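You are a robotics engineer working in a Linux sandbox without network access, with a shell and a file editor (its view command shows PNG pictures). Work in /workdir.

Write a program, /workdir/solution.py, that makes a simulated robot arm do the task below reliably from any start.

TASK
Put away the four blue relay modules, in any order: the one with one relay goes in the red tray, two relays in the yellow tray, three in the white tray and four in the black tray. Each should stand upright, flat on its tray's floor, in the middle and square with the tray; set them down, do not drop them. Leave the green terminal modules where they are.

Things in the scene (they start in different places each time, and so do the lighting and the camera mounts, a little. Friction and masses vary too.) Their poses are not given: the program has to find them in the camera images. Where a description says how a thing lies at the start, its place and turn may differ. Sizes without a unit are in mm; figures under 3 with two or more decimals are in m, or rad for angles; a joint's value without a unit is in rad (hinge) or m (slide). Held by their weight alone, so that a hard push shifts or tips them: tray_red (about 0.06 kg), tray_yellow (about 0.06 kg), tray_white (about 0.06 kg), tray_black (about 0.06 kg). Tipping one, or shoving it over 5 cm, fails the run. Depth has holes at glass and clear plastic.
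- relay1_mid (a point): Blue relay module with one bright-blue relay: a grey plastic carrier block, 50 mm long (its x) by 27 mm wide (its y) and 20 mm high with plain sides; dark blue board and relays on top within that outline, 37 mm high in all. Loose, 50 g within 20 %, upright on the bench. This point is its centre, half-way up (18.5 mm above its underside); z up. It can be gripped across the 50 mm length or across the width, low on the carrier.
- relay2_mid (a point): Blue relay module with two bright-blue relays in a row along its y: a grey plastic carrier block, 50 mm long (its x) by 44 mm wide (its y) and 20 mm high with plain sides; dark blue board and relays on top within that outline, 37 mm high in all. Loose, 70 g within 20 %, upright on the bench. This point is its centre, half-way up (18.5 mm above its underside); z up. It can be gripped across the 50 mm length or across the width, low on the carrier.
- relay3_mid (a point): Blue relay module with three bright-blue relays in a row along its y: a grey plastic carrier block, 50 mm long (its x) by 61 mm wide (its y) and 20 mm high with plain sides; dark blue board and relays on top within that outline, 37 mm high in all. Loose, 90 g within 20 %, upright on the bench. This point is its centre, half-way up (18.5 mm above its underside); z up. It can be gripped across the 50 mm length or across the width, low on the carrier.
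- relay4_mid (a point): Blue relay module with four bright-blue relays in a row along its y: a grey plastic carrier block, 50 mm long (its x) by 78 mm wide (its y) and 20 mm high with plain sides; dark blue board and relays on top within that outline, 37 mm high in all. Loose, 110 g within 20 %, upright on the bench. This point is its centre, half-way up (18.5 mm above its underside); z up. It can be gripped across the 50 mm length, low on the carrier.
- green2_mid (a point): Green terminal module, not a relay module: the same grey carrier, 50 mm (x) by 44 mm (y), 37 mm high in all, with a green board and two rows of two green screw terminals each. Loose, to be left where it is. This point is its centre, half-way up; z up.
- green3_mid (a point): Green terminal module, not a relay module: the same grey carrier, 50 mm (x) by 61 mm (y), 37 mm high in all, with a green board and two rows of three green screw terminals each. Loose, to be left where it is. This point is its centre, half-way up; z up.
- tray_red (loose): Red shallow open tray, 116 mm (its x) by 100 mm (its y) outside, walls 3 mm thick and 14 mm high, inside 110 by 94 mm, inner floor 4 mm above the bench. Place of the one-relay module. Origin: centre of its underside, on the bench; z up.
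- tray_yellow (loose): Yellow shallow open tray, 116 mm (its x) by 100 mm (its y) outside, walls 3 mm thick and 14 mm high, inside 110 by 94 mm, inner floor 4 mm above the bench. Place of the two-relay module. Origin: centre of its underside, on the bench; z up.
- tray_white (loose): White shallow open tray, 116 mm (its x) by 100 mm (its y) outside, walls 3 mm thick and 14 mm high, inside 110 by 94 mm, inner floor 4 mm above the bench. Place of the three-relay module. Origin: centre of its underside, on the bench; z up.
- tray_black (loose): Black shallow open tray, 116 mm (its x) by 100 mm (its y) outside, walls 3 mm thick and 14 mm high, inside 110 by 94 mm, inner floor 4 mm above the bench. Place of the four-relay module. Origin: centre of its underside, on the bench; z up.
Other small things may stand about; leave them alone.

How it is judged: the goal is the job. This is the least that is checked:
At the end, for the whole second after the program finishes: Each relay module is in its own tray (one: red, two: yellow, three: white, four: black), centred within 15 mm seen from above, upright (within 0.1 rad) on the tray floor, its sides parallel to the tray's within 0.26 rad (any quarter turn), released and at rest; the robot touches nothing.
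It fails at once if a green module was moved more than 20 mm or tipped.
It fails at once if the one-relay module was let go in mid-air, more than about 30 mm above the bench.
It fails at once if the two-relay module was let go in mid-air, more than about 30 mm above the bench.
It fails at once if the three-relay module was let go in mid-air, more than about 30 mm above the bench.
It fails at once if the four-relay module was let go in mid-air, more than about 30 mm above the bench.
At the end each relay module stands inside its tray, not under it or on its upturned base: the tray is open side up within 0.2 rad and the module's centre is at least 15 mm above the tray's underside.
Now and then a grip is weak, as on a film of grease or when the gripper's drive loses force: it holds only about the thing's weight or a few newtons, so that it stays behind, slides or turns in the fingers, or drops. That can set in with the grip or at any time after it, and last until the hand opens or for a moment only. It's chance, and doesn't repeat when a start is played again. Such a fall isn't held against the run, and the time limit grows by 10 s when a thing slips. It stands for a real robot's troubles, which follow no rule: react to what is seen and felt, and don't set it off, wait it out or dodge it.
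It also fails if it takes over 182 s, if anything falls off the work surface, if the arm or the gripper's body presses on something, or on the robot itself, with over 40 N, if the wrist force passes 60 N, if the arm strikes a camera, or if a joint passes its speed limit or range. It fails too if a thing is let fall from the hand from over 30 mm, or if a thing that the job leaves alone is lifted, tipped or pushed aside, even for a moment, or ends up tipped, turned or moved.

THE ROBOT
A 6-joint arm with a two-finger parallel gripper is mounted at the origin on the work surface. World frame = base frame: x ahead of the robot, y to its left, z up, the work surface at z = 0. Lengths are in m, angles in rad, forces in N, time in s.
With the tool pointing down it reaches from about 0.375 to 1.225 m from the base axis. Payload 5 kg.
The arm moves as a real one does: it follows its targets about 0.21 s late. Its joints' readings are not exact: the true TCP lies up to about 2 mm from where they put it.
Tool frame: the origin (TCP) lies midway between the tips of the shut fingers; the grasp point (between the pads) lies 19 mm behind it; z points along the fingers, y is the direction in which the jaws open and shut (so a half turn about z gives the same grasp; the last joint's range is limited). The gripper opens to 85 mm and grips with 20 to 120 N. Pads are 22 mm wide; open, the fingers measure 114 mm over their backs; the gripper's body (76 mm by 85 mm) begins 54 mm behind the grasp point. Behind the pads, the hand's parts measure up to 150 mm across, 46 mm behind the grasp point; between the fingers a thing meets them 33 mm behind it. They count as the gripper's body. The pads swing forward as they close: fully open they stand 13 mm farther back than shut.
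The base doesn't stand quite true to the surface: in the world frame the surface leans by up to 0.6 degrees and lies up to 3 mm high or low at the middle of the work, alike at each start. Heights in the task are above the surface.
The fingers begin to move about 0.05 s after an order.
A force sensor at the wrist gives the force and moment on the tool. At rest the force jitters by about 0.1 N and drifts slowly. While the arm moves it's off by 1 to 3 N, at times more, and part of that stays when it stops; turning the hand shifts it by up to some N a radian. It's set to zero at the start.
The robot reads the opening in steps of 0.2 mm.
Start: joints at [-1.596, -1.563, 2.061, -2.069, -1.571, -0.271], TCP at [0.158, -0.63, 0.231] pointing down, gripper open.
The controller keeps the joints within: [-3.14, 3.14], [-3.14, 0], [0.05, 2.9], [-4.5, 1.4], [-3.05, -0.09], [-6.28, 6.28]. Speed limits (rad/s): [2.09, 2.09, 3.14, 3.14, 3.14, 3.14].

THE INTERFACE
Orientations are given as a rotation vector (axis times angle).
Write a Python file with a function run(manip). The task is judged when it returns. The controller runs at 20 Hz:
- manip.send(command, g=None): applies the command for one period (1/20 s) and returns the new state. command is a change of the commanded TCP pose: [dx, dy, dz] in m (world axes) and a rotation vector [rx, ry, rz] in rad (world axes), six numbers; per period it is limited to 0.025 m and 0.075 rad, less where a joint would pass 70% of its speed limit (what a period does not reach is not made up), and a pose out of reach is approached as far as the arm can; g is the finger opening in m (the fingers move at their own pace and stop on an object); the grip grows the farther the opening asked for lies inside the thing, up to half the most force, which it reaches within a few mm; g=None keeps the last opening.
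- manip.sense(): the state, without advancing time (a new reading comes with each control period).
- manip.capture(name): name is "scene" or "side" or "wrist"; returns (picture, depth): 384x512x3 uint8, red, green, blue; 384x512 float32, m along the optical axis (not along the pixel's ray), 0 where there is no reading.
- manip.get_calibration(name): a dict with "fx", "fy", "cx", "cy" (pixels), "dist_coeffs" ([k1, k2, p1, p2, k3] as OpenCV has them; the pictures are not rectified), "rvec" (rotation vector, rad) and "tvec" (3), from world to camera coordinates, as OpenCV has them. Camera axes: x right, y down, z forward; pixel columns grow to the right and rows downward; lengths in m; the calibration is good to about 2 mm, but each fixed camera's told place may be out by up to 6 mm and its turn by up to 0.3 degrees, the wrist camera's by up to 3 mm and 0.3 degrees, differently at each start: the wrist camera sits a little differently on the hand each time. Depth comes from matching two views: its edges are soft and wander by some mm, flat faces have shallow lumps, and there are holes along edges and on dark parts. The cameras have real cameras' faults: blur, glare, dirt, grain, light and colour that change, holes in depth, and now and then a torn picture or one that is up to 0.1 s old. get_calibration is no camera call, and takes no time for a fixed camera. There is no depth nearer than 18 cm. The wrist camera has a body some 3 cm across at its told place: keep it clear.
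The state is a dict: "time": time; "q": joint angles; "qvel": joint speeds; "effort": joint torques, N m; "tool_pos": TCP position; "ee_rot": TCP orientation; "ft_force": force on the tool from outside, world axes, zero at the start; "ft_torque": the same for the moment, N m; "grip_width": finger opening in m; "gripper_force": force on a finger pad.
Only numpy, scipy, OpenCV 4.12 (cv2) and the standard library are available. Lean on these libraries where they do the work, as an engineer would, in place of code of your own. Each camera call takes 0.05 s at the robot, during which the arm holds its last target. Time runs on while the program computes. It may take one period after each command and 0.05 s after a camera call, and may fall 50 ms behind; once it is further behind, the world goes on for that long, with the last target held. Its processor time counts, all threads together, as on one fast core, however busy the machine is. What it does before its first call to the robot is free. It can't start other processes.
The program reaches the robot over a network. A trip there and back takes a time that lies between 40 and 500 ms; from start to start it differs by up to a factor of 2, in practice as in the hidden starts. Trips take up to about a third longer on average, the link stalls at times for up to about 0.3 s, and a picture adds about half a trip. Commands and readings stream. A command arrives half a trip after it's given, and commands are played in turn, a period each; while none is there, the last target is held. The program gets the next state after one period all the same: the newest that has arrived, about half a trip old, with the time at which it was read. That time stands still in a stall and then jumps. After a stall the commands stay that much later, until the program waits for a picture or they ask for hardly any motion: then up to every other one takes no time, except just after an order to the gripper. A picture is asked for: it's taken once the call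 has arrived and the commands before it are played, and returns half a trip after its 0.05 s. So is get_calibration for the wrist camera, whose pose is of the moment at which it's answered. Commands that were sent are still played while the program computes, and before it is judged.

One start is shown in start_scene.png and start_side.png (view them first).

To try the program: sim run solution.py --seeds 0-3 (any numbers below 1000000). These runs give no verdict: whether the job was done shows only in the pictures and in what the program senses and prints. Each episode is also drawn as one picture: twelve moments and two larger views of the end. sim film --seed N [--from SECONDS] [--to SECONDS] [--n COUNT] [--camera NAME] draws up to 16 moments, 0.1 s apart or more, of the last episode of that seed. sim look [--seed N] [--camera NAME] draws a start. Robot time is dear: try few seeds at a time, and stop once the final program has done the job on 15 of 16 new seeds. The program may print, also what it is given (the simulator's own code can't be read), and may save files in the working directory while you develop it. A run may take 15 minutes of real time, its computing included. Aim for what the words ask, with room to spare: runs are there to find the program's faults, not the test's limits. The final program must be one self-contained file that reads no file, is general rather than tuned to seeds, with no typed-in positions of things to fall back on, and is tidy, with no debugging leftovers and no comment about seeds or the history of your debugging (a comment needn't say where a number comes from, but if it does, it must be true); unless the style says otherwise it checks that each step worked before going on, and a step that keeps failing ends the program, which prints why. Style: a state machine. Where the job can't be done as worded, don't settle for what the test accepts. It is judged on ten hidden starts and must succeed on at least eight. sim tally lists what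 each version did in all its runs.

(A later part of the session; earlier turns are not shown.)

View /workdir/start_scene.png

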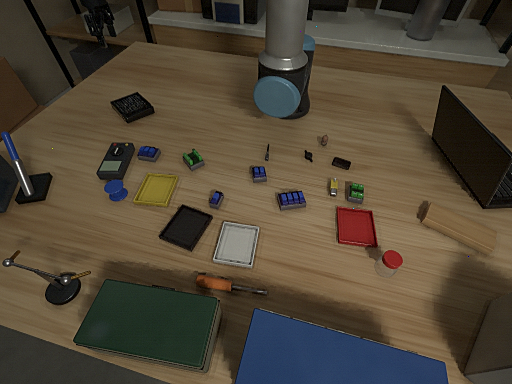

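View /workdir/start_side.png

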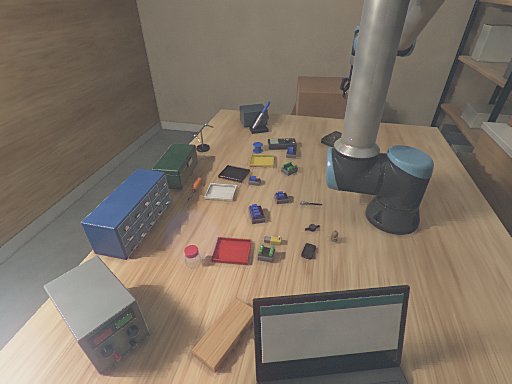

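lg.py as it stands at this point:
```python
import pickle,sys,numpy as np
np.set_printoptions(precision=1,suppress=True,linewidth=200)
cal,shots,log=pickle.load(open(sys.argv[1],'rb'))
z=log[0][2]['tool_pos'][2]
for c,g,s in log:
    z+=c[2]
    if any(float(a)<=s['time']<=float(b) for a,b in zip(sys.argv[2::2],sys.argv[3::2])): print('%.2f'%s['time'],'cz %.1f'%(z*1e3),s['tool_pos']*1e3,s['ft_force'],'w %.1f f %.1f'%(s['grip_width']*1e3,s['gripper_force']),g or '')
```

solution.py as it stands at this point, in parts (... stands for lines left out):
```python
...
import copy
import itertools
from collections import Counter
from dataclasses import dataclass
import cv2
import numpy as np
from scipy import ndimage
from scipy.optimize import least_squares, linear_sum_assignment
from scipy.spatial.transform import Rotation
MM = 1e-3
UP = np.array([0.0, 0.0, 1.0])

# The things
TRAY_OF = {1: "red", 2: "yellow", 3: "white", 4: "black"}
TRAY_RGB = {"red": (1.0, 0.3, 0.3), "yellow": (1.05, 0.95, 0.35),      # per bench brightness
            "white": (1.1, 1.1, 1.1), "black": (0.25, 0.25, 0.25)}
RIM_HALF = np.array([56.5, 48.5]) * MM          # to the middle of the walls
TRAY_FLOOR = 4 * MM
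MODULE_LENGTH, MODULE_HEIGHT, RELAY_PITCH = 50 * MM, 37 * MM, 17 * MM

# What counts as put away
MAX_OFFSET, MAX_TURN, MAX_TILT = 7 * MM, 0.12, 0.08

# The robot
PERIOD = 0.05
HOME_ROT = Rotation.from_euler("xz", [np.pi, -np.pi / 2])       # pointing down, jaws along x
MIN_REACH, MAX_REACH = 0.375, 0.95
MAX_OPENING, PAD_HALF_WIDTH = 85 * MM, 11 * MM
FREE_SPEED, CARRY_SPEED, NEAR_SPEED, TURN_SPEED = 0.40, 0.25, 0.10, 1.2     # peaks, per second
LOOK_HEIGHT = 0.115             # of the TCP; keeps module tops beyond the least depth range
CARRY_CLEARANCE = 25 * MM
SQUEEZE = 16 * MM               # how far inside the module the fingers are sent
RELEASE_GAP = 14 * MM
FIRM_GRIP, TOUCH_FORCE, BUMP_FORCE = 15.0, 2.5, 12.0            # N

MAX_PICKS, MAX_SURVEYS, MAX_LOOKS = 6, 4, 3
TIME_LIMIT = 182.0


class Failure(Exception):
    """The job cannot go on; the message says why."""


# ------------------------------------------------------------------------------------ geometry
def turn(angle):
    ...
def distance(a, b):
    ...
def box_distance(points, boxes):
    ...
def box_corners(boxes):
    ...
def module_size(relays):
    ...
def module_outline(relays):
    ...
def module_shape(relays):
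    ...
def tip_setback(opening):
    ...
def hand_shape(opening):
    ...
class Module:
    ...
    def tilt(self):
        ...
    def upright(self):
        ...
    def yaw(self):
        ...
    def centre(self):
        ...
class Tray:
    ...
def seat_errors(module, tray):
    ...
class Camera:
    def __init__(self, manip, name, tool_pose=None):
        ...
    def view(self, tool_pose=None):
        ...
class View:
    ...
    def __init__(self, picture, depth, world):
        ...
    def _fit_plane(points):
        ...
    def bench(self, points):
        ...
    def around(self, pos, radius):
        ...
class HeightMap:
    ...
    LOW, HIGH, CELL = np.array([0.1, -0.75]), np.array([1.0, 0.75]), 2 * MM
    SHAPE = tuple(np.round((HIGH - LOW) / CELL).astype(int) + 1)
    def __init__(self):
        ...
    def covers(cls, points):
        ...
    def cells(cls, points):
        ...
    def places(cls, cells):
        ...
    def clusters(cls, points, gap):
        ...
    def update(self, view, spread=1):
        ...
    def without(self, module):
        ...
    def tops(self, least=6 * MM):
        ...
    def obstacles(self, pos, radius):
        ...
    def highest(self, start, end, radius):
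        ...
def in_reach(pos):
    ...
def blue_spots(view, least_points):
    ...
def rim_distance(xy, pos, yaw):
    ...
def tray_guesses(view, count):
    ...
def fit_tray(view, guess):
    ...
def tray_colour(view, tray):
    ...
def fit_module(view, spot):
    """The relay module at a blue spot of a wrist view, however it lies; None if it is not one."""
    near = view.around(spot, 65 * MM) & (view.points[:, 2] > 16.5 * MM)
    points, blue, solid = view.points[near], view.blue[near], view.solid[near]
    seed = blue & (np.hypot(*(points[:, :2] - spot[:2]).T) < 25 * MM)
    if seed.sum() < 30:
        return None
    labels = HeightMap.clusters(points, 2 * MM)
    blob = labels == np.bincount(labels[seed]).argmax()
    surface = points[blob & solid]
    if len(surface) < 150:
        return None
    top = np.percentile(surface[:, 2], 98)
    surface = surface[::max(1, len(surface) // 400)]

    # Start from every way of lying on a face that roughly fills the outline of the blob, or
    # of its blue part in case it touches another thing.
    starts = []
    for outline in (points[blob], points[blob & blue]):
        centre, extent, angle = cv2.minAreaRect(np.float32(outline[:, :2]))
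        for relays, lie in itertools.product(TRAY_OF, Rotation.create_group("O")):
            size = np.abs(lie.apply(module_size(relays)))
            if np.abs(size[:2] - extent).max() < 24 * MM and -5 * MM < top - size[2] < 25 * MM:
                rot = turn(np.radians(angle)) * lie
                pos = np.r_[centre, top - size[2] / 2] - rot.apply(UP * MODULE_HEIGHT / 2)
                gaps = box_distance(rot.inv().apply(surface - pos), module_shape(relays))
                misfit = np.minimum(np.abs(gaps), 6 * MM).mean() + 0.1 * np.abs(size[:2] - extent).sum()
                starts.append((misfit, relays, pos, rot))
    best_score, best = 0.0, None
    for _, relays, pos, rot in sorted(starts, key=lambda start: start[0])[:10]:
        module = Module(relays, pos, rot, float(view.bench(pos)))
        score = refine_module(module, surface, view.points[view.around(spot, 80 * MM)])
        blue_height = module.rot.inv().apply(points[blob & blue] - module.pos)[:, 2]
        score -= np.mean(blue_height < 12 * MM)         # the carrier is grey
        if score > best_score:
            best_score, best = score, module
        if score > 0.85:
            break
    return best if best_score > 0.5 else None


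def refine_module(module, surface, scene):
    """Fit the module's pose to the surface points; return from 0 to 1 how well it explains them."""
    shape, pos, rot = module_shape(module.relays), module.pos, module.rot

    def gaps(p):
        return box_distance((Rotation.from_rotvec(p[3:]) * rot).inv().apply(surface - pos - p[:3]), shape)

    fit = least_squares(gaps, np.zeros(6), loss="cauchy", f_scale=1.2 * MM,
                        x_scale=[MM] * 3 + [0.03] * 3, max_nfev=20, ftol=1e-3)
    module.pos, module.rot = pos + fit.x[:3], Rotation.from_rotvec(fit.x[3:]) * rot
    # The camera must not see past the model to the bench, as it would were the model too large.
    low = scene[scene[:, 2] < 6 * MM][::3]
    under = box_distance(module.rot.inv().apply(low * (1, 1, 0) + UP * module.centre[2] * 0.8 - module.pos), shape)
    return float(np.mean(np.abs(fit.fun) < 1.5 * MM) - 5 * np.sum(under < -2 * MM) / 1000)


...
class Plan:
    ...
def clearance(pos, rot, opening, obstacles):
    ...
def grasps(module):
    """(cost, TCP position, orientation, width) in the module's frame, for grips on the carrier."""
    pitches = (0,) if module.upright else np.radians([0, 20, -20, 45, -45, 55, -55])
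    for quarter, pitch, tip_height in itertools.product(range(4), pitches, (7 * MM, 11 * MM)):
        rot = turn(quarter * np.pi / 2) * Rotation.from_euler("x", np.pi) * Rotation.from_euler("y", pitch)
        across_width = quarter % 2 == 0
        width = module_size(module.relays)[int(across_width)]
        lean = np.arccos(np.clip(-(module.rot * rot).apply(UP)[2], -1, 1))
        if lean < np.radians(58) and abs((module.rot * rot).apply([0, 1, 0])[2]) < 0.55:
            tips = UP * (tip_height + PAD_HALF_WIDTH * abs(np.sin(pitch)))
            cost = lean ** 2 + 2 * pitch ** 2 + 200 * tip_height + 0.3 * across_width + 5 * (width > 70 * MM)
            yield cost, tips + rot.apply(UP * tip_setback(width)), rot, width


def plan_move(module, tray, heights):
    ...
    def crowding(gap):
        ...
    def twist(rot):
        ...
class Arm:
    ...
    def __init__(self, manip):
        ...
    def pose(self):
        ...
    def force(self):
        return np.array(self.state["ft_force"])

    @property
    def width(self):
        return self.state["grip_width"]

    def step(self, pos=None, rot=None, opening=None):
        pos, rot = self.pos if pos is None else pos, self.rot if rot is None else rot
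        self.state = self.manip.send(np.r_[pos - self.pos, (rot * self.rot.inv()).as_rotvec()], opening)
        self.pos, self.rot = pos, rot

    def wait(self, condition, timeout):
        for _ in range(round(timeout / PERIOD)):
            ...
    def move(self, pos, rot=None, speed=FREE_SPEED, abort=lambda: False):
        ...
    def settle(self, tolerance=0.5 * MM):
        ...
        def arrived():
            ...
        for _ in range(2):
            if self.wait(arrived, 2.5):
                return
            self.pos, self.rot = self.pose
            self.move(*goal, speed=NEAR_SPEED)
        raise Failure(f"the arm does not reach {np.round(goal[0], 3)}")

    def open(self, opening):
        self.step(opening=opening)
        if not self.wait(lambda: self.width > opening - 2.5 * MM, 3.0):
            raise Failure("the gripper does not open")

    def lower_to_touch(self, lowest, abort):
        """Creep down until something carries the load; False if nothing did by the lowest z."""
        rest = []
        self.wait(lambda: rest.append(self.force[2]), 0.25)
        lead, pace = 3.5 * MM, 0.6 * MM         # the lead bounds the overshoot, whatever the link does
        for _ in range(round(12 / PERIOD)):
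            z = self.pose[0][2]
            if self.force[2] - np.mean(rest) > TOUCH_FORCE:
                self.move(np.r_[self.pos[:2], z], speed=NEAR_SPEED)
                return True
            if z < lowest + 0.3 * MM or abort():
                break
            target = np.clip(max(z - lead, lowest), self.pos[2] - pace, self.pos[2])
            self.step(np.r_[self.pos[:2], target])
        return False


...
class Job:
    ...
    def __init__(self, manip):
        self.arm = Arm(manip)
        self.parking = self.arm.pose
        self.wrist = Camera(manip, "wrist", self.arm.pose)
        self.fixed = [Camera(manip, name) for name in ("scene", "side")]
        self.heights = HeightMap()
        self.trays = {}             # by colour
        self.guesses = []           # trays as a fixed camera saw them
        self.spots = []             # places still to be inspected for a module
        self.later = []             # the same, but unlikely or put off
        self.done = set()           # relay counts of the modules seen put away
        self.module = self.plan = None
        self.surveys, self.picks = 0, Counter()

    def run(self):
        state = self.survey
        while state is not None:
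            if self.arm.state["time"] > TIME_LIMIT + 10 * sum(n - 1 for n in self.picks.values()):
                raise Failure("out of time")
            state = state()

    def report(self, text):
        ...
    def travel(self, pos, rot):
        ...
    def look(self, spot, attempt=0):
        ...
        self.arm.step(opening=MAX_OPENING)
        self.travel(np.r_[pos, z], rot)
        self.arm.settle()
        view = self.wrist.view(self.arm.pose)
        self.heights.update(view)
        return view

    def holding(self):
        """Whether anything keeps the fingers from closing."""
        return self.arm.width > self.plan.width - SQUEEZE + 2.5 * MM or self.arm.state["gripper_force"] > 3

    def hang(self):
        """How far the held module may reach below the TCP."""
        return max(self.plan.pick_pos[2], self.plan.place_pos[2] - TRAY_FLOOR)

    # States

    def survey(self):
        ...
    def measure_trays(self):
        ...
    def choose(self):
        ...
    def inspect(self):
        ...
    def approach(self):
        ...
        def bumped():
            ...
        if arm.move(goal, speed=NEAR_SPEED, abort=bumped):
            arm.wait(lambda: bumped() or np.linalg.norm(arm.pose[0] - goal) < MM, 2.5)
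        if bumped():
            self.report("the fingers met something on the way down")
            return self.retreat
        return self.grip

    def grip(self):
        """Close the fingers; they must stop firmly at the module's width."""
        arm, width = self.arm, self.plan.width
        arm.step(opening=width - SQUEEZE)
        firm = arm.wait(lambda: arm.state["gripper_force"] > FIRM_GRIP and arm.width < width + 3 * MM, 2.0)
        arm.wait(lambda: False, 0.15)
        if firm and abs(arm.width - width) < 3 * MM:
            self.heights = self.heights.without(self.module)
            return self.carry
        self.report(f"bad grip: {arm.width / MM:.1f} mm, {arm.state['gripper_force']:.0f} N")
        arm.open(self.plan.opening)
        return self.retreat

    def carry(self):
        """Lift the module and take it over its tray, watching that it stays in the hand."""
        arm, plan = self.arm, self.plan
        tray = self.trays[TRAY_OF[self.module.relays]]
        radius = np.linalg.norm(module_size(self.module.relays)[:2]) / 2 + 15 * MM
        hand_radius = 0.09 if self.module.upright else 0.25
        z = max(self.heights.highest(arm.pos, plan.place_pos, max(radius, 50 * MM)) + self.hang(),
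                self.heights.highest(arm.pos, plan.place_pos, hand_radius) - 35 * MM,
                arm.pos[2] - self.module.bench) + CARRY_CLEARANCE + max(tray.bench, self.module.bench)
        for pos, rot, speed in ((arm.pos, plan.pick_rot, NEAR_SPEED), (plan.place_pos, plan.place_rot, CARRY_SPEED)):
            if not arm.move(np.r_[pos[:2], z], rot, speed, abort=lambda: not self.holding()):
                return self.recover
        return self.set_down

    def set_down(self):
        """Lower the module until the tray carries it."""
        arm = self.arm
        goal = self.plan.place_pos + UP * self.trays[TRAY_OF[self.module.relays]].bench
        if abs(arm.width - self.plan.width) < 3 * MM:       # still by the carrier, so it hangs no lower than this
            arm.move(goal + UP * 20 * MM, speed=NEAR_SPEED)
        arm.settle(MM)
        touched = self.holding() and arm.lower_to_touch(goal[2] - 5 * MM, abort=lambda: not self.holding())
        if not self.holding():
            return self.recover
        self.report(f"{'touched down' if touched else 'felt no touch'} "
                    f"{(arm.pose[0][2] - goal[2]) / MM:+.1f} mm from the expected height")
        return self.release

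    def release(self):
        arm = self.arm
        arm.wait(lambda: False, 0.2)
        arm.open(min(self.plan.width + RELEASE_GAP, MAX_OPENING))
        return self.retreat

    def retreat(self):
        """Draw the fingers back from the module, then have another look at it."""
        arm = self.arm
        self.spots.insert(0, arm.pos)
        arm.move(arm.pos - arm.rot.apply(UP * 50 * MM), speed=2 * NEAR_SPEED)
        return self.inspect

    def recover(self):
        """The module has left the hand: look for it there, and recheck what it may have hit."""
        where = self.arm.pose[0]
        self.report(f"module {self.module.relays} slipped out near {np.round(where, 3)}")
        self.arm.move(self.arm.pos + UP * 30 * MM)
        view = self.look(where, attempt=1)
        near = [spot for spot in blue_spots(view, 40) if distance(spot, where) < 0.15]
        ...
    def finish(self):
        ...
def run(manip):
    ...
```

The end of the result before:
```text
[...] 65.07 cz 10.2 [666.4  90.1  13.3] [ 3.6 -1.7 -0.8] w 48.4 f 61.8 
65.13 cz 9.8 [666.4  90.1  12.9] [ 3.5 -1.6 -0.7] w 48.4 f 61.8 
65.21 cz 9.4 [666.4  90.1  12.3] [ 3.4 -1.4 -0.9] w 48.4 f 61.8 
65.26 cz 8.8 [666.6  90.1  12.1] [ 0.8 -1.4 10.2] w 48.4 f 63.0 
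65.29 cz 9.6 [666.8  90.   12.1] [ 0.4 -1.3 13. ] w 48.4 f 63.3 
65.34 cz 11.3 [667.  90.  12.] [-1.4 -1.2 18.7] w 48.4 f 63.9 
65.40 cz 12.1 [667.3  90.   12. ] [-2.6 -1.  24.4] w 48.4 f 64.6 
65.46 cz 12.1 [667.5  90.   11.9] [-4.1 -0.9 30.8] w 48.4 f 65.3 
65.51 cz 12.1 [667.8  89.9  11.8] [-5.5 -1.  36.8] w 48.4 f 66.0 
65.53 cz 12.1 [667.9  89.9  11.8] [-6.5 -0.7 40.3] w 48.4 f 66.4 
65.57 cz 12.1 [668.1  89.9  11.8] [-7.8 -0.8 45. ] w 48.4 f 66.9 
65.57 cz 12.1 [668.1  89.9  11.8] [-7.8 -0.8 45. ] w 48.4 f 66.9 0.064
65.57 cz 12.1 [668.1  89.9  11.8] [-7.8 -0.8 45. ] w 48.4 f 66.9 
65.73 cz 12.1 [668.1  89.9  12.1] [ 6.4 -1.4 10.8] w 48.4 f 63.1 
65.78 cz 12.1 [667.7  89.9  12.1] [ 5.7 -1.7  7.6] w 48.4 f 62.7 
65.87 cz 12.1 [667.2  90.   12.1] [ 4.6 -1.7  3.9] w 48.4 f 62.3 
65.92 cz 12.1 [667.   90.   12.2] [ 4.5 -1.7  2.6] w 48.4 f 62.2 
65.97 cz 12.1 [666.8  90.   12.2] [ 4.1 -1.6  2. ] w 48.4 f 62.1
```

```bash
cd /workdir; cat > rp.py <<'E'
import pickle,sys,numpy as np,cv2
import solution as S
from scipy.spatial.transform import Rotation as R
np.set_printoptions(precision=3,suppress=True,linewidth=200)
def views(f):
    cal,shots,log=pickle.load(open(f,'rb'))
    pose=lambda s:(s['tool_pos'],R.from_rotvec(s['ee_rot']))
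    class M:
        def get_calibration(s,n): return cal[n]
        def capture(s,n): return s.x
    m=M(); cam=S.Camera(m,'wrist',pose(log[0][2]))
    for n,im,d,s in shots:
        if n=='wrist':
            m.x=(im,d); p,r=pose(s); yield s['time'],cam.view((p,r)),p+r.apply(cam.pos),im,d
if __name__=='__main__':
  for t,v,c,im,d in views(sys.argv[1]):
    for b in S.blue_spots(v,40):
        if S.distance(b,c)<.04:
            m=S.fit_module(v,b); sol=v.solid.copy(); v.solid[:]=True; m2=S.fit_module(v,b); v.solid=sol
            q=v.points[v.around(b,.06)&(v.points[:,2]>.0165)]
            q=q[S.box_distance(m.rot.inv().apply(q-m.pos),S.module_outline(m.relays))<.004]
            a=cv2.minAreaRect(np.float32(q[:,:2]))[2]
            print(round(t),m.relays,m.pos,m.rot.as_euler('xyz'),m2.pos,m2.rot.as_euler('xyz'),round((np.radians(a)+.785)%1.5708-.785,3))
E
python3 rp.py data/r94461.pkl
```

```text
15 3 [0.339 0.35  0.   ] [-0.005  0.009 -0.289] [0.338 0.349 0.   ] [-0.006  0.004 -0.303] -0.317
33 3 [ 0.556 -0.235  0.004] [-0.002  0.012 -0.053] [ 0.555 -0.234  0.004] [-0.004 -0.    -0.07 ] -0.076
36 2 [ 0.413 -0.114  0.   ] [ 0.     0.001 -0.126] [ 0.413 -0.113  0.   ] [-0.001  0.001 -0.083] -0.092
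50 2 [ 0.663 -0.065  0.004] [0.002 0.003 0.077] [ 0.663 -0.067  0.004] [0.004 0.008 0.083] 0.074
52 4 [ 0.541 -0.354  0.   ] [ 0.    -0.002 -0.141] [ 0.54  -0.354  0.   ] [-0.005  0.008 -0.149] -0.156
68 4 [0.665 0.088 0.004] [-0.003  0.002 -0.219] [0.665 0.089 0.004] [-0.001  0.003 -0.238] -0.228
71 1 [ 0.381 -0.282  0.   ] [-0.02   0.012 -0.357] [ 0.38  -0.282  0.   ] [ 0.001  0.007 -0.383] -0.355
88 1 [0.621 0.241 0.004] [ 0.011  0.009 -0.069] [0.621 0.241 0.004] [ 0.006 -0.004 -0.01 ] -0.005
```

```bash
cd /workdir; cat > ed.py <<'E'
s=open('solution.py').read()
def rep(a,b):
    global s
    assert s.count(a)==1,a
    s=s.replace(a,b)
def between(a,b,new):
    global s
    i=s.index(a); j=s.index(b,i)
    s=s[:i]+new+s[j:]
def save(): open('solution.py','w').write(s)
E
python3 - <<'E'
from ed import *
rep('''    return best if best_score > 0.5 else None
''','''    if best_score < 0.5:
        return None
    refine_module(best, points[blob][::3], scene)       # the edge points sharpen the turn
    return best
''')
rep('''    best_score, best = 0.0, None
''','''    scene, best_score, best = view.points[view.around(spot, 80 * MM)], 0.0, None
''')
rep("refine_module(module, surface, view.points[view.around(spot, 80 * MM)])","refine_module(module, surface, scene)")
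between("    def lower_to_touch","\n\n# ----",'''    def lower_to_touch(self, expected, abort):
        """Creep down until something carries the load; False if nothing did a little below expected z.

        The target leads the reported pose by so little that, however late the news of the touch
        comes, the stiff arm cannot build up much force.
        """
        rest = np.mean([self.step()["ft_force"][2] for _ in range(4)])
        for _ in range(round(25 / PERIOD)):
            z = self.pose[0][2]
            if self.force[2] - rest > TOUCH_FORCE:
                self.step(np.r_[self.pos[:2], z])
                return True
            if z < expected - 5 * MM or abort():
                break
            lead = np.clip(z - expected - 1.5 * MM, 0.9 * MM, 1.9 * MM)
            self.step(np.r_[self.pos[:2], np.clip(z - lead, self.pos[2] - lead / 5, self.pos[2])])
        return False
''')
rep('''        self.pos, self.rot = pos, rot

''','''        self.pos, self.rot = pos, rot
        return self.state

''')
rep("arm.lower_to_touch(goal[2] - 5 * MM,","arm.lower_to_touch(goal[2],")
rep("arm.move(goal + UP * 20 * MM","arm.move(goal + UP * 17 * MM")
rep("RELEASE_GAP = 14","RELEASE_GAP = 12")
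rep("200 * tip_height","400 * tip_height")
rep('''    def holding(self):''','''    def by_the_carrier(self):
        """Whether the fingers stand as far apart as on the carrier; the pads give a little."""
        return -4 * MM < self.arm.width - self.plan.width < 1.5 * MM

    def holding(self):''')
rep("if firm and abs(arm.width - width) < 3 * MM:","if firm and self.by_the_carrier():")
rep("if abs(arm.width - self.plan.width) < 3 * MM:       # still by the carrier, so it hangs no lower than this","if self.by_the_carrier():           # then it cannot have slid down by more than this")
save()
E
cat solution.py tail.py > dev.py; sim run dev.py --seeds 1-5
```

```text
seed 1: ran (92.44 s, 0.6 s of it while the program computed)
  peaks (forces smoothed over 0.04 s; joint_speed as a share of its limit): {'wrist_N': 17.16, 'joint_speed': 0.41}
  printed:
      15.2 s  module 4 is at [0.46  0.255 0.   ], tilted 0.00 rad
         plan w 50 open 74 clear 14.9 6.7 [0.46  0.255 0.004] [ 0.   -0.   -0.09] [ 0. -0.  0.]
      29.1 s  touched down +0.5 mm from the expected height
      32.0 s  module 4 stands in the black tray: 2.8 mm off the middle, 0.007 rad off square, tilted 0.005 rad
      34.2 s  module 3 is at [0.425 0.136 0.   ], tilted 0.00 rad
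         plan w 50 open 74 clear 14.9 7.0 [0.425 0.136 0.004] [ 0.   -0.    0.28] [ 0.   -0.    0.05]
      47.3 s  touched down +0.6 mm from the expected height
      50.1 s  module 3 stands in the white tray: 1.9 mm off the middle, 0.010 rad off square, tilted 0.002 rad
      52.4 s  module 2 is at [0.394 0.349 0.   ], tilted 0.01 rad
         plan w 50 open 74 clear 14.9 7.3 [0.394 0.349 0.004] [ 0.   -0.    0.04] [-0.    0.   -0.02]
      69.3 s  touched down +0.1 mm from the expected height
      72.1 s  module 2 stands in the yellow tray: 2.6 mm off the middle, 0.008 rad off square, tilted 0.006 rad
      74.2 s  module 1 is at [ 0.451 -0.246  0.   ], tilted 0.01 rad
         plan w 50 open 74 clear 14.9 7.0 [ 0.451 -0.246  0.004] [0.   0.   0.45] [ 0.   -0.    0.06]
      87.6 s  touched down +0.7 mm from the expected height
      90.5 s  module 1 stands in the red tray: 2.0 mm off the middle, 0.017 rad off square, tilted 0.006 rad
      90.5 s  all four modules are put away
    data/r58357.pkl
seed 2: ran (100.7 s, 0.48 s of it while the program computed)
  peaks (forces smoothed over 0.04 s; joint_speed as a share of its limit): {'wrist_N': 18.58, 'joint_speed': 0.34}
  printed:
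      15.4 s  module 4 is at [ 0.441  0.352 -0.   ], tilted 0.01 rad
         plan w 50 open 74 clear 14.7 7.2 [0.442 0.352 0.004] [-0.   -0.    0.11] [ 0.    0.   -0.14]
      28.8 s  touched down +0.5 mm from the expected height
      31.8 s  module 4 stands in the black tray: 1.3 mm off the middle, 0.001 rad off square, tilted 0.006 rad
      34.6 s  module 1 is at [ 0.44  -0.112  0.   ], tilted 0.01 rad
         plan w 50 open 74 clear 14.9 7.3 [ 0.441 -0.112  0.004] [ 0.   -0.   -0.34] [ 0.   -0.   -0.05]
      39.6 s  module 1 slipped out near [ 0.441 -0.112  0.027]
      43.3 s  module 1 is at [ 0.435 -0.11  -0.   ], tilted 0.01 rad
         plan w 50 open 74 clear 14.7 7.3 [ 0.435 -0.11   0.004] [ 0.   -0.   -0.36] [ 0.   -0.   -0.05]
      56.7 s  touched down +0.4 mm from the expected height
      59.5 s  module 1 stands in the red tray: 0.8 mm off the middle, 0.009 rad off square, tilted 0.014 rad
      61.8 s  module 2 is at [ 0.458 -0.226 -0.   ], tilted 0.01 rad
         plan w 50 open 74 clear 14.7 7.0 [ 0.458 -0.227  0.004] [ 0.   -0.   -0.35] [ 0.   -0.   -0.04]
      75.7 s  touched down +0.7 mm from the expected height
      78.6 s  module 2 stands in the yellow tray: 1.4 mm off the middle, 0.011 rad off square, tilted 0.010 rad
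      81.8 s  module 3 is at [ 0.44  -0.347 -0.   ], tilted 0.01 rad
         plan w 50 open 74 clear 14.7 7.9 [ 0.44  -0.347  0.004] [ 0.   -0.   -0.28] [ 0.   -0.   -0.01]
      95.8 s  touched down +0.4 mm from the expected height
      98.6 s  module 3 stands in the white tray: 0.8 mm off the middle, 0.001 rad off square, tilted 0.005 rad
      98.6 s  all four modules are put away
    data/r116529.pkl
seed 3: ran (106.93 s, 0.46 s of it while the program computed)
  peaks (forces smoothed over 0.04 s; joint_speed as a share of its limit): {'wrist_N': 21.12, 'joint_speed': 0.41}
  printed:
      16.1 s  module 3 is at [0.469 0.355 0.   ], tilted 0.01 rad
         plan w 50 open 74 clear 15.0 7.2 [0.469 0.355 0.004] [0.   0.   0.19] [-0.   -0.   -0.04]
      21.3 s  module 3 slipped out near [0.469 0.355 0.032]
      25.1 s  module 3 is at [0.464 0.354 0.   ], tilted 0.01 rad
         plan w 50 open 74 clear 15.0 7.2 [0.464 0.354 0.004] [0.   0.   0.18] [-0.   -0.   -0.04]
      40.2 s  touched down +0.6 mm from the expected height
      43.2 s  module 3 stands in the white tray: 0.3 mm off the middle, 0.002 rad off square, tilted 0.005 rad
      45.4 s  module 2 is at [ 0.499 -0.107  0.   ], tilted 0.00 rad
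         plan w 50 open 74 clear 14.8 7.2 [ 0.499 -0.107  0.004] [ 0.   -0.   -0.39] [ 0.   -0.    0.16]
      60.4 s  touched down +0.7 mm from the expected height
      63.4 s  module 2 stands in the yellow tray: 0.7 mm off the middle, 0.009 rad off square, tilted 0.010 rad
      66.7 s  module 4 is at [ 0.44  -0.236  0.   ], tilted 0.00 rad
         plan w 50 open 74 clear 14.9 7.3 [ 0.44  -0.236  0.004] [ 0.   -0.    0.14] [0.   0.   0.17]
      80.3 s  touched down +0.3 mm from the expected height
      83.2 s  module 4 stands in the black tray: 0.7 mm off the middle, 0.010 rad off square, tilted 0.003 rad
      85.8 s  module 1 is at [ 0.5   -0.456  0.   ], tilted 0.02 rad
         plan w 50 open 74 clear 14.9 7.8 [ 0.5   -0.457  0.004] [ 0.   -0.   -0.08] [ 0.  -0.  -0.1]
     102.0 s  touched down +0.5 mm from the expected height
     104.9 s  module 1 stands in the red tray: 0.5 mm off the middle, 0.005 rad off square, tilted 0.009 rad
     104.9 s  all four modules are put away
    data/r103944.pkl
seed 4: ran (112.2 s, 0.46 s of it while the program computed)
  peaks (forces smoothed over 0.04 s; joint_speed as a share of its limit): {'wrist_N': 19.95, 'joint_speed': 0.38}
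  printed:
      17.6 s  module 2 is at [0.588 0.008 0.   ], tilted 0.00 rad
         plan w 50 open 74 clear 14.9 7.1 [0.588 0.008 0.004] [ 0.   -0.   -0.46] [-0.   0.   0.1]
      32.9 s  touched down +0.7 mm from the expected height
      36.0 s  module 2 stands in the yellow tray: 0.7 mm off the middle, 0.002 rad off square, tilted 0.010 rad
      39.4 s  module 3 is at [ 0.517 -0.091  0.   ], tilted 0.01 rad
         plan w 50 open 74 clear 15.0 7.8 [ 0.517 -0.091  0.004] [ 0.  -0.  -0.2] [ 0.   -0.   -0.06]
      54.9 s  touched down +0.1 mm from the expected height
      57.9 s  module 3 stands in the white tray: 0.7 mm off the middle, 0.004 rad off square, tilted 0.006 rad
      61.1 s  module 1 is at [ 0.511 -0.206  0.   ], tilted 0.01 rad
         plan w 50 open 74 clear 14.9 7.0 [ 0.511 -0.207  0.004] [ 0.   -0.   -0.67] [ 0. -0. -0.]
      75.6 s  touched down +0.3 mm from the expected height
      78.8 s  module 1 stands in the red tray: 1.0 mm off the middle, 0.024 rad off square, tilted 0.003 rad
      81.4 s  module 4 is at [ 0.356 -0.272  0.   ], tilted 0.00 rad
         plan w 50 open 74 clear 15.0 6.9 [ 0.356 -0.272  0.004] [ 0.    0.   -0.47] [ 0.   -0.    0.19]
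      87.1 s  module 4 slipped out near [ 0.356 -0.272  0.027]
      91.2 s  module 4 is at [ 0.352 -0.27   0.   ], tilted 0.00 rad
         plan w 50 open 74 clear 15.0 6.9 [ 0.352 -0.27   0.004] [ 0.   -0.   -0.47] [ 0.   -0.    0.19]
     106.7 s  touched down +1.0 mm from the expected height
     109.9 s  module 4 stands in the black tray: 0.6 mm off the middle, 0.006 rad off square, tilted 0.001 rad
     109.9 s  all four modules are put away
    data/r64815.pkl
seed 5: ran (115.0 s, 0.44 s of it while the program computed)
  peaks (forces smoothed over 0.04 s; joint_speed as a share of its limit): {'wrist_N': 19.0, 'joint_speed': 0.4}
  printed:
      16.4 s  module 1 is at [0.462 0.348 0.   ], tilted 0.01 rad
         plan w 50 open 74 clear 15.0 7.0 [0.462 0.348 0.004] [ 0.   -0.   -0.18] [ 0.   -0.   -0.15]
      36.8 s  felt no touch -5.1 mm from the expected height
      39.9 s  module 1 stands in the red tray: 1.0 mm off the middle, 0.002 rad off square, tilted 0.012 rad
      42.3 s  module 3 is at [0.449 0.003 0.   ], tilted 0.00 rad
         plan w 50 open 74 clear 15.0 7.0 [0.449 0.003 0.004] [ 0.   -0.   -0.22] [ 0.    0.   -0.13]
      47.7 s  module 3 slipped out near [0.449 0.003 0.03 ]
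      51.8 s  module 3 is at [0.443 0.004 0.   ], tilted 0.01 rad
         plan w 50 open 74 clear 14.9 7.0 [0.444 0.004 0.004] [ 0.   -0.   -0.23] [ 0.    0.   -0.13]
      66.4 s  touched down +0.8 mm from the expected height
      69.3 s  module 3 stands in the white tray: 0.4 mm off the middle, 0.007 rad off square, tilted 0.009 rad
      72.8 s  module 2 is at [ 0.427 -0.234  0.   ], tilted 0.01 rad
         plan w 50 open 74 clear 14.9 6.2 [ 0.427 -0.234  0.004] [ 0.   -0.   -0.37] [ 0.   -0.   -0.18]
      88.9 s  touched down +0.7 mm from the expected height
      91.9 s  module 2 stands in the yellow tray: 0.7 mm off the middle, 0.010 rad off square, tilted 0.004 rad
      95.1 s  module 4 is at [ 0.467 -0.344  0.   ], tilted 0.00 rad
         plan w 50 open 74 clear 15.0 7.4 [ 0.467 -0.344  0.004] [ 0.   -0.    0.28] [0. 0. 0.]
     109.9 s  touched down +0.2 mm from the expected height
     112.8 s  module 4 stands in the black tray: 2.4 mm off the middle, 0.007 rad off square, tilted 0.003 rad
     112.8 s  all four modules are put away
    data/r110778.pkl
seed 1 drawn, picture: /workdir/pics/film_29_1.png
seed 2 drawn, picture: /workdir/pics/film_29_2.png
seed 3 drawn, picture: /workdir/pics/film_29_3.png
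seed 4 drawn, picture: /workdir/pics/film_29_4.png
seed 5 drawn, picture: /workdir/pics/film_29_5.png
5 run
```

```bash
cd /workdir; python3 lg.py data/r110778.pkl 19.5 37.5 | awk 'NR%5==0'; echo; python3 lg.py data/r110778.pkl 46 48.2; echo;  python3 lg.py data/r116529.pkl 38 39.8 | awk 'NR%2==0'; sim film --seed 5 --from 20 --to 38 --n 12 --camera wrist
```

```text
19.73 cz 6.8 [462.3 347.7  36.5] [1.6 0.3 0.6] w 74.1 f 0.0 
19.98 cz 6.8 [462.2 347.6  17.2] [ 1.6 -0.1 -0.2] w 74.1 f 0.0 
20.23 cz 6.8 [462.1 347.6   8. ] [ 1.7 -0.  -0.1] w 74.1 f 0.0 
20.46 cz 6.8 [462.2 347.6   6.9] [ 1.5  0.1 -0. ] w 74.1 f 0.0 
20.72 cz 6.8 [462.2 347.6   6.8] [1.6 0.1 0.2] w 74.1 f 0.0 
20.98 cz 6.8 [462.5 347.8   7.1] [0.5 0.1 7.8] w 48.6 f 62.2 
21.19 cz 10.0 [462.3 347.7   6.9] [ 1.6 -0.1 -0.2] w 49.7 f 9.4 
21.49 cz 27.3 [462.2 347.6   6.8] [ 1.4 -0.2  0.1] w 49.9 f 5.4 
21.73 cz 50.9 [462.1 347.6   9.8] [ 1.5  0.2 -0.7] w 49.9 f 5.4 
22.00 cz 68.2 [462.1 347.6  25.8] [ 1.5 -0.4 -0.5] w 49.9 f 5.4 
22.25 cz 71.4 [462.3 347.7  47.9] [1.8 0.2 0.1] w 49.9 f 5.4 
22.50 cz 71.4 [462.2 347.6  63.6] [ 1.3 -0.2 -0.2] w 49.9 f 5.4 
22.73 cz 71.4 [462.4 347.2  70.2] [ 1.6  0.5 -0. ] w 49.9 f 5.4 
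22.90 cz 71.4 [464.2 342.8  71.1] [ 1.2  0.5 -0.3] w 49.9 f 5.4 
23.24 cz 71.4 [475.5 315.6  71.4] [ 0.8  0.4 -0.4] w 49.9 f 5.4 
23.48 cz 71.4 [488.8 283.8  71.4] [ 1.   0.7 -0.1] w 49.9 f 5.4 
23.73 cz 71.4 [508.2 237.3  71.4] [ 0.3  0.2 -1.3] w 49.9 f 5.4 
23.97 cz 71.4 [528.6 188.5  71.4] [0.8 0.2 0. ] w 49.9 f 5.4 
24.24 cz 71.4 [554.1 127.   71.4] [ 1.1  0.5 -0.5] w 49.9 f 5.4 
24.48 cz 71.4 [576.1  73.5  71.4] [ 1.5 -0.3 -1. ] w 49.9 f 5.4 
24.74 cz 71.4 [597.6  21.1  71.4] [ 2.  -0.  -1.3] w 49.9 f 5.4 
24.99 cz 71.4 [614.8 -21.   71.4] [ 1.6 -0.2 -0.2] w 49.9 f 5.4 
25.25 cz 63.7 [627.5 -52.3  71.4] [ 1.5 -0.4 -0.6] w 49.9 f 5.4 
25.49 cz 41.1 [634.  -68.3  71.4] [ 1.8 -0.2 -0.2] w 49.9 f 5.4 
25.70 cz 25.6 [635.6 -72.2  69.2] [1.6 0.2 0.2] w 49.9 f 5.4 
25.98 cz 25.1 [635.9 -72.8  50.8] [ 1.6 -0.2 -0.2] w 49.9 f 5.4 
26.23 cz 25.1 [635.7 -72.8  31.6] [ 1.7  0.3 -0.9] w 49.9 f 5.4 
26.49 cz 25.1 [635.7 -72.8  25.6] [ 1.8  0.2 -0.7] w 49.9 f 5.4 
26.73 cz 24.3 [635.8 -72.8  25.1] [ 1.6  0.2 -0.3] w 49.9 f 5.4 
26.98 cz 23.1 [635.8 -72.8  25. ] [ 1.3  0.1 -0.1] w 49.9 f 5.4 
27.21 cz 22.9 [635.8 -72.8  24.6] [ 1.5  0.5 -0.2] w 49.9 f 5.4 
27.45 cz 21.5 [635.8 -72.8  23.4] [ 1.4  0.2 -0.3] w 49.9 f 5.4 
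27.75 cz 21.1 [635.8 -72.8  22.9] [1.4 0.  0. ] w 49.9 f 5.4 
28.00 cz 20.5 [635.8 -72.8  22.1] [ 1.5 -0.  -0.4] w 49.9 f 5.5 
28.18 cz 19.6 [635.8 -72.8  21.5] [ 1.5  0.1 -0.5] w 49.9 f 5.5 
28.44 cz 18.9 [635.8 -72.8  20.8] [ 1.4 -0.1 -0.3] w 49.9 f 5.5 
28.74 cz 18.0 [635.8 -72.8  19.8] [ 1.1  0.2 -0.4] w 49.9 f 5.5 
28.98 cz 17.3 [635.8 -72.8  19.1] [ 1.4  0.  -0.5] w 49.9 f 5.5 
29.22 cz 16.6 [635.8 -72.8  18.3] [ 1.6  0.  -0.3] w 49.9 f 5.5 
29.46 cz 15.8 [635.8 -72.8  17.6] [ 1.3  0.3 -0.3] w 49.9 f 5.5 
29.72 cz 15.1 [635.8 -72.8  16.9] [ 1.3  0.1 -0.2] w 49.9 f 5.5 
29.98 cz 14.3 [635.8 -72.8  16. ] [ 1.5 -0.1 -0.1] w 49.9 f 5.5 
30.24 cz 13.5 [635.8 -72.8  15.3] [ 1.5 -0.2 -0.3] w 49.9 f 5.5 
30.47 cz 12.7 [635.8 -72.8  14.6] [ 1.5  0.2 -0.2] w 49.9 f 5.5 
30.71 cz 12.0 [635.8 -72.8  13.8] [ 1.6  0.  -0.3] w 49.9 f 5.5 
30.98 cz 11.1 [635.8 -72.8  12.9] [ 1.6  0.2 -0.5] w 49.9 f 5.5 
31.25 cz 10.5 [635.8 -72.8  12.2] [ 1.5  0.2 -0.3] w 49.9 f 5.5 
31.49 cz 9.6 [635.8 -72.8  11.4] [ 1.5  0.1 -0.5] w 49.9 f 5.5 
31.73 cz 9.6 [635.8 -72.8  10.6] [ 1.5  0.1 -0.3] w 49.9 f 5.5 
31.98 cz 9.0 [635.8 -72.8   9.8] [ 1.4 -0.1 -0.6] w 49.9 f 5.5 
32.24 cz 8.7 [635.8 -72.8   9.6] [ 1.5  0.  -0.1] w 49.9 f 5.4 
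32.40 cz 8.4 [635.8 -72.8   9.3] [ 1.2 -0.2 -0.3] w 49.9 f 5.4 
32.74 cz 7.8 [635.8 -72.8   8.7] [ 1.4  0.1 -0.2] w 49.9 f 5.4 
32.98 cz 7.6 [635.8 -72.8   8.5] [ 1.3 -0.1 -0.3] w 49.9 f 5.4 
33.23 cz 7.2 [635.8 -72.8   8. ] [ 1.4 -0.2  0.5] w 49.9 f 5.6 
33.49 cz 6.9 [635.8 -72.8   7.7] [ 1.4 -0.1  0.5] w 49.9 f 5.7 
33.73 cz 6.6 [635.8 -72.8   7.4] [1.2 0.  0.6] w 49.9 f 5.7 
33.94 cz 6.1 [635.8 -72.8   7. ] [ 1.4 -0.   0.8] w 49.9 f 5.8 
34.18 cz 5.9 [635.8 -72.8   6.7] [1.5 0.1 0.7] w 49.9 f 5.8 
34.49 cz 5.5 [635.8 -72.8   6.3] [1.5 0.  0.6] w 49.9 f 5.4 
34.73 cz 5.2 [635.8 -72.8   6. ] [ 1.5 -0.   0.4] w 49.9 f 5.4 
34.99 cz 4.8 [635.8 -72.8   5.6] [1.5 0.2 0.6] w 49.9 f 5.5 
35.22 cz 4.5 [635.8 -72.8   5.3] [ 1.5 -0.1  0.5] w 49.9 f 5.4 
35.49 cz 4.1 [635.8 -72.8   4.9] [1.3 0.2 0.6] w 49.9 f 5.5 
35.74 cz 3.7 [635.8 -72.8   4.6] [ 1.  -0.   0.4] w 49.9 f 5.5 
35.98 cz 3.4 [635.8 -72.8   4.2] [ 1.4 -0.1  0.6] w 49.9 f 5.5 
36.23 cz 3.0 [635.8 -72.8   3.8] [1.4 0.1 0.6] w 49.9 f 5.4 
36.49 cz 2.6 [635.8 -72.8   3.5] [1.5 0.4 0.7] w 49.9 f 5.4 
36.71 cz 2.3 [635.8 -72.8   3.1] [ 1.2 -0.1  0.4] w 49.9 f 5.4 
36.99 cz 2.2 [635.8 -72.8   2.7] [1.  0.1 0.5] w 49.9 f 5.4 
37.19 cz 2.2 [635.9 -72.9   2.5] [1.1 0.2 2.9] w 49.9 f 5.6 
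37.46 cz 2.2 [636.  -72.9   2.4] [ 0.9 -0.1  0.2] w 53.5 f 0.0 

46.02 cz 4.9 [448.8   2.9   5.5] [1.7 0.1 0.1] w 74.1 f 0.0 0.034
46.07 cz 4.9 [448.8   2.9   5.2] [1.5 0.2 0.3] w 74.1 f 0.0 
46.12 cz 4.9 [448.8   2.9   5.1] [1.4 0.1 0.1] w 74.1 f 0.0 
46.18 cz 4.9 [448.8   2.9   5. ] [1.6 0.1 0.2] w 74.1 f 0.0 
46.23 cz 4.9 [448.8   2.9   4.9] [1.5 0.2 0.2] w 74.1 f 0.0 
46.25 cz 4.9 [448.8   2.9   4.9] [ 1.5 -0.   0.2] w 74.1 f 0.0 
46.30 cz 4.9 [448.8   2.9   4.9] [1.5 0.1 0.3] w 74.1 f 0.0 
46.35 cz 4.9 [448.8   2.9   4.9] [1.3 0.2 0.3] w 74.1 f 0.0 
46.43 cz 4.9 [448.8   2.9   4.9] [1.5 0.1 0.1] w 67.1 f 0.0 
46.48 cz 4.9 [448.8   2.9   4.9] [ 1.6 -0.3  0.2] w 59.9 f 0.0 
46.54 cz 4.9 [448.8   2.9   4.9] [1.6 0.1 0.2] w 51.2 f 0.0 
46.59 cz 4.9 [449.2   2.8   5.2] [-2.5  1.9 15. ] w 48.6 f 59.3 
46.64 cz 4.9 [449.2   2.8   5.2] [-1.5  1.3 13.9] w 48.6 f 59.7 
46.69 cz 4.9 [449.2   2.8   5.2] [-1.7  1.6 14. ] w 48.6 f 59.7 
46.73 cz 4.9 [449.2   2.8   5.1] [ 2.3 -0.2  4.2] w 48.6 f 63.5 
46.78 cz 5.4 [449.1   2.8   5.1] [ 1.9 -0.1 -0.1] w 49.3 f 30.0 
46.83 cz 6.8 [448.9   2.9   4.9] [ 1.5  0.2 -0.3] w 49.9 f 6.9 
46.86 cz 9.2 [448.8   2.9   4.9] [1.8 0.1 0.4] w 49.9 f 3.6 
46.91 cz 12.3 [448.8   2.9   4.9] [ 1.7 -0.2  0.2] w 49.9 f 2.7 
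46.96 cz 16.1 [448.8   2.9   4.9] [1.9 0.2 0.3] w 49.9 f 2.6 
47.03 cz 20.4 [448.8   2.9   4.9] [ 1.9 -0.1  0.7] w 49.9 f 2.6 
47.08 cz 25.0 [448.8   2.9   4.9] [1.7 0.1 0.3] w 49.9 f 2.5 
47.12 cz 29.7 [448.8   2.9   4.9] [1.5 0.1 0.5] w 49.9 f 2.5 
47.17 cz 34.3 [448.8   2.9   4.9] [ 1.9  0.  -0.2] w 49.9 f 2.5 
47.21 cz 38.6 [448.8   2.9   5. ] [ 1.7  0.1 -0.3] w 49.9 f 2.5 
47.21 cz 42.4 [448.8   2.9   5. ] [ 1.7  0.1 -0.3] w 49.9 f 2.5 
47.24 cz 45.5 [448.8   3.    5.1] [ 1.6  0.  -0.4] w 49.9 f 2.5 
47.29 cz 47.9 [448.8   3.    5.8] [ 1.7  0.1 -0.7] w 49.9 f 2.4 
47.41 cz 49.3 [448.7   3.    9.6] [ 2.   0.4 -0.9] w 49.9 f 2.1 
47.48 cz 49.8 [448.8   2.9  13.8] [ 1.8  0.3 -0.1] w 49.9 f 1.6 
47.53 cz 49.8 [448.8   2.9  17.4] [ 1.3  0.3 -0.3] w 49.9 f 2.3 
47.54 cz 49.8 [448.8   2.9  18. ] [ 1.5  0.4 -0.2] w 49.9 f 2.3 
47.63 cz 49.8 [448.9   2.9  25.4] [ 2.6 -0.4 -0.5] w 39.1 f 0.6 
47.68 cz 49.8 [448.9   2.9  29.7] [ 1.4  0.3 -0.3] w 34.2 f 0.0 
47.73 cz 51.3 [449.    2.9  33.1] [ 2.1 -0.3  0.1] w 34.0 f 0.0 
47.77 cz 55.4 [449.    2.9  36.9] [ 2.  -0.1  0.3] w 34.0 f 0.0 
47.84 cz 61.5 [449.    2.9  41.2] [1.3 0.7 0.4] w 34.0 f 0.0 
47.89 cz 68.1 [449.    2.9  43.8] [1.7 0.3 0.2] w 34.0 f 0.0 
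47.94 cz 74.1 [449.    2.9  45.9] [1.9 0.2 0.4] w 34.0 f 0.0 
47.99 cz 78.3 [449.1   3.1  47.3] [ 1.4 -0.2  0.5] w 34.0 f 0.0 
48.04 cz 79.8 [449.4   3.5  48.2] [ 1.5 -0.3  0.1] w 34.0 f 0.0 
48.07 cz 79.8 [449.7   3.9  48.5] [ 1.7 -0.   0.4] w 34.0 f 0.0 0.085
48.12 cz 81.1 [450.6   5.   49. ] [ 1.8 -0.2 -0.1] w 34.0 f 0.0 
48.17 cz 83.7 [451.6   6.2  49.5] [ 1.8  0.5 -0.6] w 34.0 f 0.0 

38.08 cz 6.3 [ 440.5 -111.6    7.6] [-0.6 -1.  -0. ] w 74.1 f 0.0 
38.17 cz 6.3 [ 440.5 -111.6    6.8] [-1.  -1.  -0.3] w 74.1 f 0.0 0.034
38.27 cz 6.3 [ 440.5 -111.6    6.5] [-1.  -0.9 -0. ] w 74.1 f 0.0 
38.38 cz 6.3 [ 440.5 -111.6    6.4] [-0.9 -1.  -0.1] w 74.1 f 0.0 
38.48 cz 6.3 [ 440.5 -111.6    6.3] [-1.  -1.  -0.1] w 74.1 f 0.0 
38.58 cz 6.3 [ 440.5 -111.6    6.3] [-0.8 -1.1  0. ] w 61.0 f 0.0 
38.66 cz 6.3 [ 440.6 -111.7    6.3] [-13.9   8.3  58.8] w 49.0 f 43.8 
38.77 cz 6.3 [ 440.9 -111.9    6.6] [-4.   1.1 14.6] w 48.6 f 59.4 
38.88 cz 6.9 [ 440.9 -111.9    6.6] [ 0.2 -1.8  3.5] w 48.4 f 63.4 
38.98 cz 11.5 [ 440.6 -111.7    6.3] [-0.8 -1.1 -0.4] w 49.9 f 3.3 
39.05 cz 19.5 [ 440.5 -111.6    6.3] [-0.5 -1.   0.2] w 49.9 f 2.2 
39.16 cz 29.3 [ 440.5 -111.6    6.3] [-0.7 -1.  -0.3] w 49.9 f 2.1 
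39.26 cz 38.5 [ 440.5 -111.6    6.8] [-0.9 -0.9 -0.6] w 49.9 f 2.1 
39.37 cz 45.0 [ 440.4 -111.6    9.5] [-0.5 -1.3 -0.5] w 49.9 f 1.8 
39.45 cz 47.4 [ 440.5 -111.6   13.9] [-0.5 -0.9 -0.4] w 49.9 f 1.4 
39.58 cz 47.4 [ 440.6 -111.7   23.2] [-1.2 -1.2 -0.3] w 41.2 f 0.0 
39.65 cz 48.9 [ 440.6 -111.7   29.2] [-0.6 -1.1  0.3] w 34.0 f 0.0 
39.76 cz 59.0 [ 440.7 -111.7   37.5] [-1.1 -0.6  0.1] w 34.0 f 0.0 
picture: /workdir/pics/part_0_5.png
```

```bash
cd /workdir; python3 - <<'E'
from ed import *
rep('''            if self.arm.state["time"] > TIME_LIMIT + 10 * sum(n - 1 for n in self.picks.values()):
                raise Failure("out of time")
''','')
rep("TIME_LIMIT = 182.0\n","")
rep("z < expected - 5 * MM","z < expected - 3 * MM")
rep('''    def step(self, pos=None''','''    @property
    def pad_force(self):
        return self.state["gripper_force"]

    def step(self, pos=None''')
rep('''self.arm.state["gripper_force"] > 3''','''self.arm.pad_force > 3''')
rep('''    def open(self, opening):''','''    def close(self, start, end):
        """Close the fingers gently: they swing forward as they meet a thing, and press it down."""
        for opening in np.linspace(start, end, round((start - end) / (3 * MM)) + 1)[1:]:
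            self.step(opening=opening)

    def open(self, opening):''')
rep('''        self.module = self.plan = None
''','''        self.module = self.plan = None
        self.seat = None            # where the TCP should be when the held module touches down
''')
between("    def grip(self):","    def retreat",'''    def grip(self):
        """Close the fingers; they must stop firmly at the module's width."""
        arm, plan = self.arm, self.plan
        arm.close(plan.opening, plan.width - SQUEEZE)
        if arm.wait(lambda: arm.pad_force > FIRM_GRIP and self.by_the_carrier(), 1.5):
            self.heights = self.heights.without(self.module)
            return self.lift
        self.report(f"bad grip: {arm.width / MM:.1f} mm, {arm.pad_force:.0f} N")
        return self.release

    def lift(self):
        """Raise the module clear of all on its way; if the grip goes slack, put it back to regrip."""
        arm, plan, module = self.arm, self.plan, self.module
        self.seat = arm.pos
        radius = max(np.linalg.norm(module_size(module.relays)[:2]) / 2 + 15 * MM, 50 * MM)
        hang = max(plan.pick_pos[2], plan.place_pos[2] - TRAY_FLOOR)
        under_module = max(self.heights.highest(arm.pos, plan.place_pos, radius), TRAY_HEIGHT)
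        under_hand = self.heights.highest(arm.pos, plan.place_pos, 0.09 if module.upright else 0.25)
        z = max(under_module + hang, under_hand - 35 * MM) + CARRY_CLEARANCE + module.bench
        if arm.move(np.r_[arm.pos[:2], z], speed=NEAR_SPEED, abort=lambda: arm.pad_force < FIRM_GRIP):
            return self.carry
        self.report(f"the grip on module {module.relays} went slack")
        arm.settle(MM)
        return self.set_down

    def carry(self):
        """Take the module over its tray, watching that it stays in the hand."""
        arm, plan = self.arm, self.plan
        self.seat = plan.place_pos + UP * self.trays[TRAY_OF[self.module.relays]].bench
        above = np.r_[self.seat[:2], arm.pos[2]]
        arm.move(above, plan.place_rot, CARRY_SPEED, abort=lambda: not self.holding())
        return self.set_down

    def set_down(self):
        """Lower the module until what is under it carries it."""
        arm = self.arm
        if not self.holding():
            return self.recover
        # While it is held by the carrier, it cannot have slid down by more than this.
        near = self.seat + UP * 17 * MM
        if self.by_the_carrier() and arm.pos[2] > near[2]:
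            arm.move(near, speed=NEAR_SPEED, abort=lambda: not self.holding())
        arm.settle(MM)
        touched = arm.lower_to_touch(self.seat[2], abort=lambda: not self.holding())
        if not self.holding():
            return self.recover
        self.report(f"{'touched down' if touched else 'felt no touch'} "
                    f"{(arm.pose[0][2] - self.seat[2]) / MM:+.1f} mm from the expected height")
        return self.release

    def release(self):
        self.arm.wait(lambda: False, 0.15)
        self.arm.open(min(self.plan.width + RELEASE_GAP, MAX_OPENING))
        return self.retreat

''')
between("    def hang(self):","    # States","")
rep("TRAY_FLOOR = 4 * MM","TRAY_FLOOR, TRAY_HEIGHT = 4 * MM, 14 * MM")
save()
E
cat > force.py <<'E'

_plan2=plan_move; _seen=set()
def plan_move(module,tray,heights):
    p=_plan2(module,tray,heights)
    if module.relays in _seen: return p
    _seen.add(module.relays)
    mode=MODES.get(module.relays)
    if mode=='rimy': p.place_pos=p.place_pos+turn(tray.yaw).apply([0,.049-module_size(module.relays)[1]/2+.007,0])
    if mode=='rimx': p.place_pos=p.place_pos+turn(tray.yaw).apply([.039,0,0])
    if mode in('side','end'):
        q=1 if mode=='side' else 0
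        w=module_size(module.relays)[1-q]; other=module_size(module.relays)[q]
        base=turn(-q*np.pi/2)*Rotation.from_euler('x',np.pi)
        rot=base*Rotation.from_euler('y',-np.pi/4)
        pos=UP*.0155+rot.apply(UP*tip_setback(w))
        lie=Rotation.from_rotvec(base.apply([0,1,0])*np.pi/2)
        seat=turn(tray.yaw)*lie
        org=tray.pos+UP*other/2-seat.apply(UP*.0185)
        p=Plan(module.pos+module.rot.apply(pos),module.rot*rot,org+seat.apply(pos),seat*rot,w,w+.022)
        print('forced',mode,clearance(p.pick_pos,p.pick_rot,p.opening,heights.obstacles(module.pos,.3)),clearance(p.place_pos,p.place_rot,p.opening,heights.obstacles(tray.pos,.3)))
    return p
E
(cat solution.py tail.py force.py; echo "MODES={1:'side',4:'rimy',3:'rimx'}") > dev.py; sim run dev.py --seeds 1
```

```text
seed 1: ran (141.77 s, 1.11 s of it while the program computed)
  peaks (forces smoothed over 0.04 s; joint_speed as a share of its limit): {'wrist_N': 17.66, 'joint_speed': 0.35}
  printed:
      15.1 s  module 4 is at [0.46  0.255 0.   ], tilted 0.01 rad
         plan w 50 open 74 clear 14.9 7.1 [0.46  0.255 0.004] [ 0.   -0.   -0.08] [ 0.   -0.    0.01]
      25.8 s  touched down +10.4 mm from the expected height
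      28.5 s  module 4 is at [ 0.571 -0.008  0.01 ], tilted 0.15 rad
         plan w 50 open 74 clear 8.5 8.3 [ 0.571 -0.01   0.017] [-0.2   0.    0.01] [-0.35 -0.    0.01]
      33.0 s  the grip on module 4 went slack
      34.5 s  touched down +12.5 mm from the expected height
      37.0 s  module 4 is at [ 0.573 -0.009  0.01 ], tilted 0.14 rad
         plan w 50 open 74 clear 8.6 7.6 [ 0.573 -0.011  0.017] [-0.21  0.    0.01] [-0.35 -0.    0.01]
      48.9 s  touched down +0.5 mm from the expected height
      51.7 s  module 4 stands in the black tray: 2.1 mm off the middle, 0.003 rad off square, tilted 0.000 rad
      54.0 s  module 3 is at [0.425 0.136 0.   ], tilted 0.01 rad
         plan w 50 open 74 clear 14.8 6.9 [0.425 0.136 0.004] [0.   0.   0.29] [ 0.   -0.    0.05]
      58.5 s  the grip on module 3 went slack
      59.9 s  touched down +12.8 mm from the expected height
      62.6 s  module 3 is at [0.427 0.136 0.   ], tilted 0.01 rad
         plan w 50 open 74 clear 14.9 6.9 [0.427 0.136 0.004] [0.   0.   0.29] [ 0.   -0.    0.05]
      75.6 s  touched down +0.5 mm from the expected height
      78.3 s  module 3 stands in the white tray: 2.0 mm off the middle, 0.002 rad off square, tilted 0.001 rad
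      80.5 s  module 2 is at [0.395 0.349 0.   ], tilted 0.01 rad
         plan w 50 open 74 clear 14.9 7.1 [0.395 0.349 0.004] [ 0.   -0.    0.05] [-0.   -0.   -0.02]
      97.7 s  touched down +0.1 mm from the expected height
     100.5 s  module 2 stands in the yellow tray: 2.7 mm off the middle, 0.005 rad off square, tilted 0.007 rad
     102.6 s  module 1 is at [ 0.451 -0.246  0.   ], tilted 0.01 rad
         plan w 50 open 74 clear 15.0 7.5 [ 0.452 -0.246  0.004] [ 0.   -0.    0.45] [0.   0.   0.06]
    forced side 0.013538691694358963 0.0029504860918064175
     116.4 s  touched down +1.7 mm from the expected height
     119.7 s  module 1 is at [ 0.693 -0.218  0.017], tilted 1.56 rad
         plan w 50 open 64 clear 6.3 8.6 [ 0.692 -0.203  0.015] [-0.6  -0.02  0.05] [0.96 0.03 0.05]
     136.2 s  touched down -1.5 mm from the expected height
     139.8 s  module 1 stands in the red tray: 2.6 mm off the middle, 0.020 rad off square, tilted 0.008 rad
     139.8 s  all four modules are put away
    data/r58357.pkl
seed 1 drawn, picture: /workdir/pics/film_30_1.png
1 run
```

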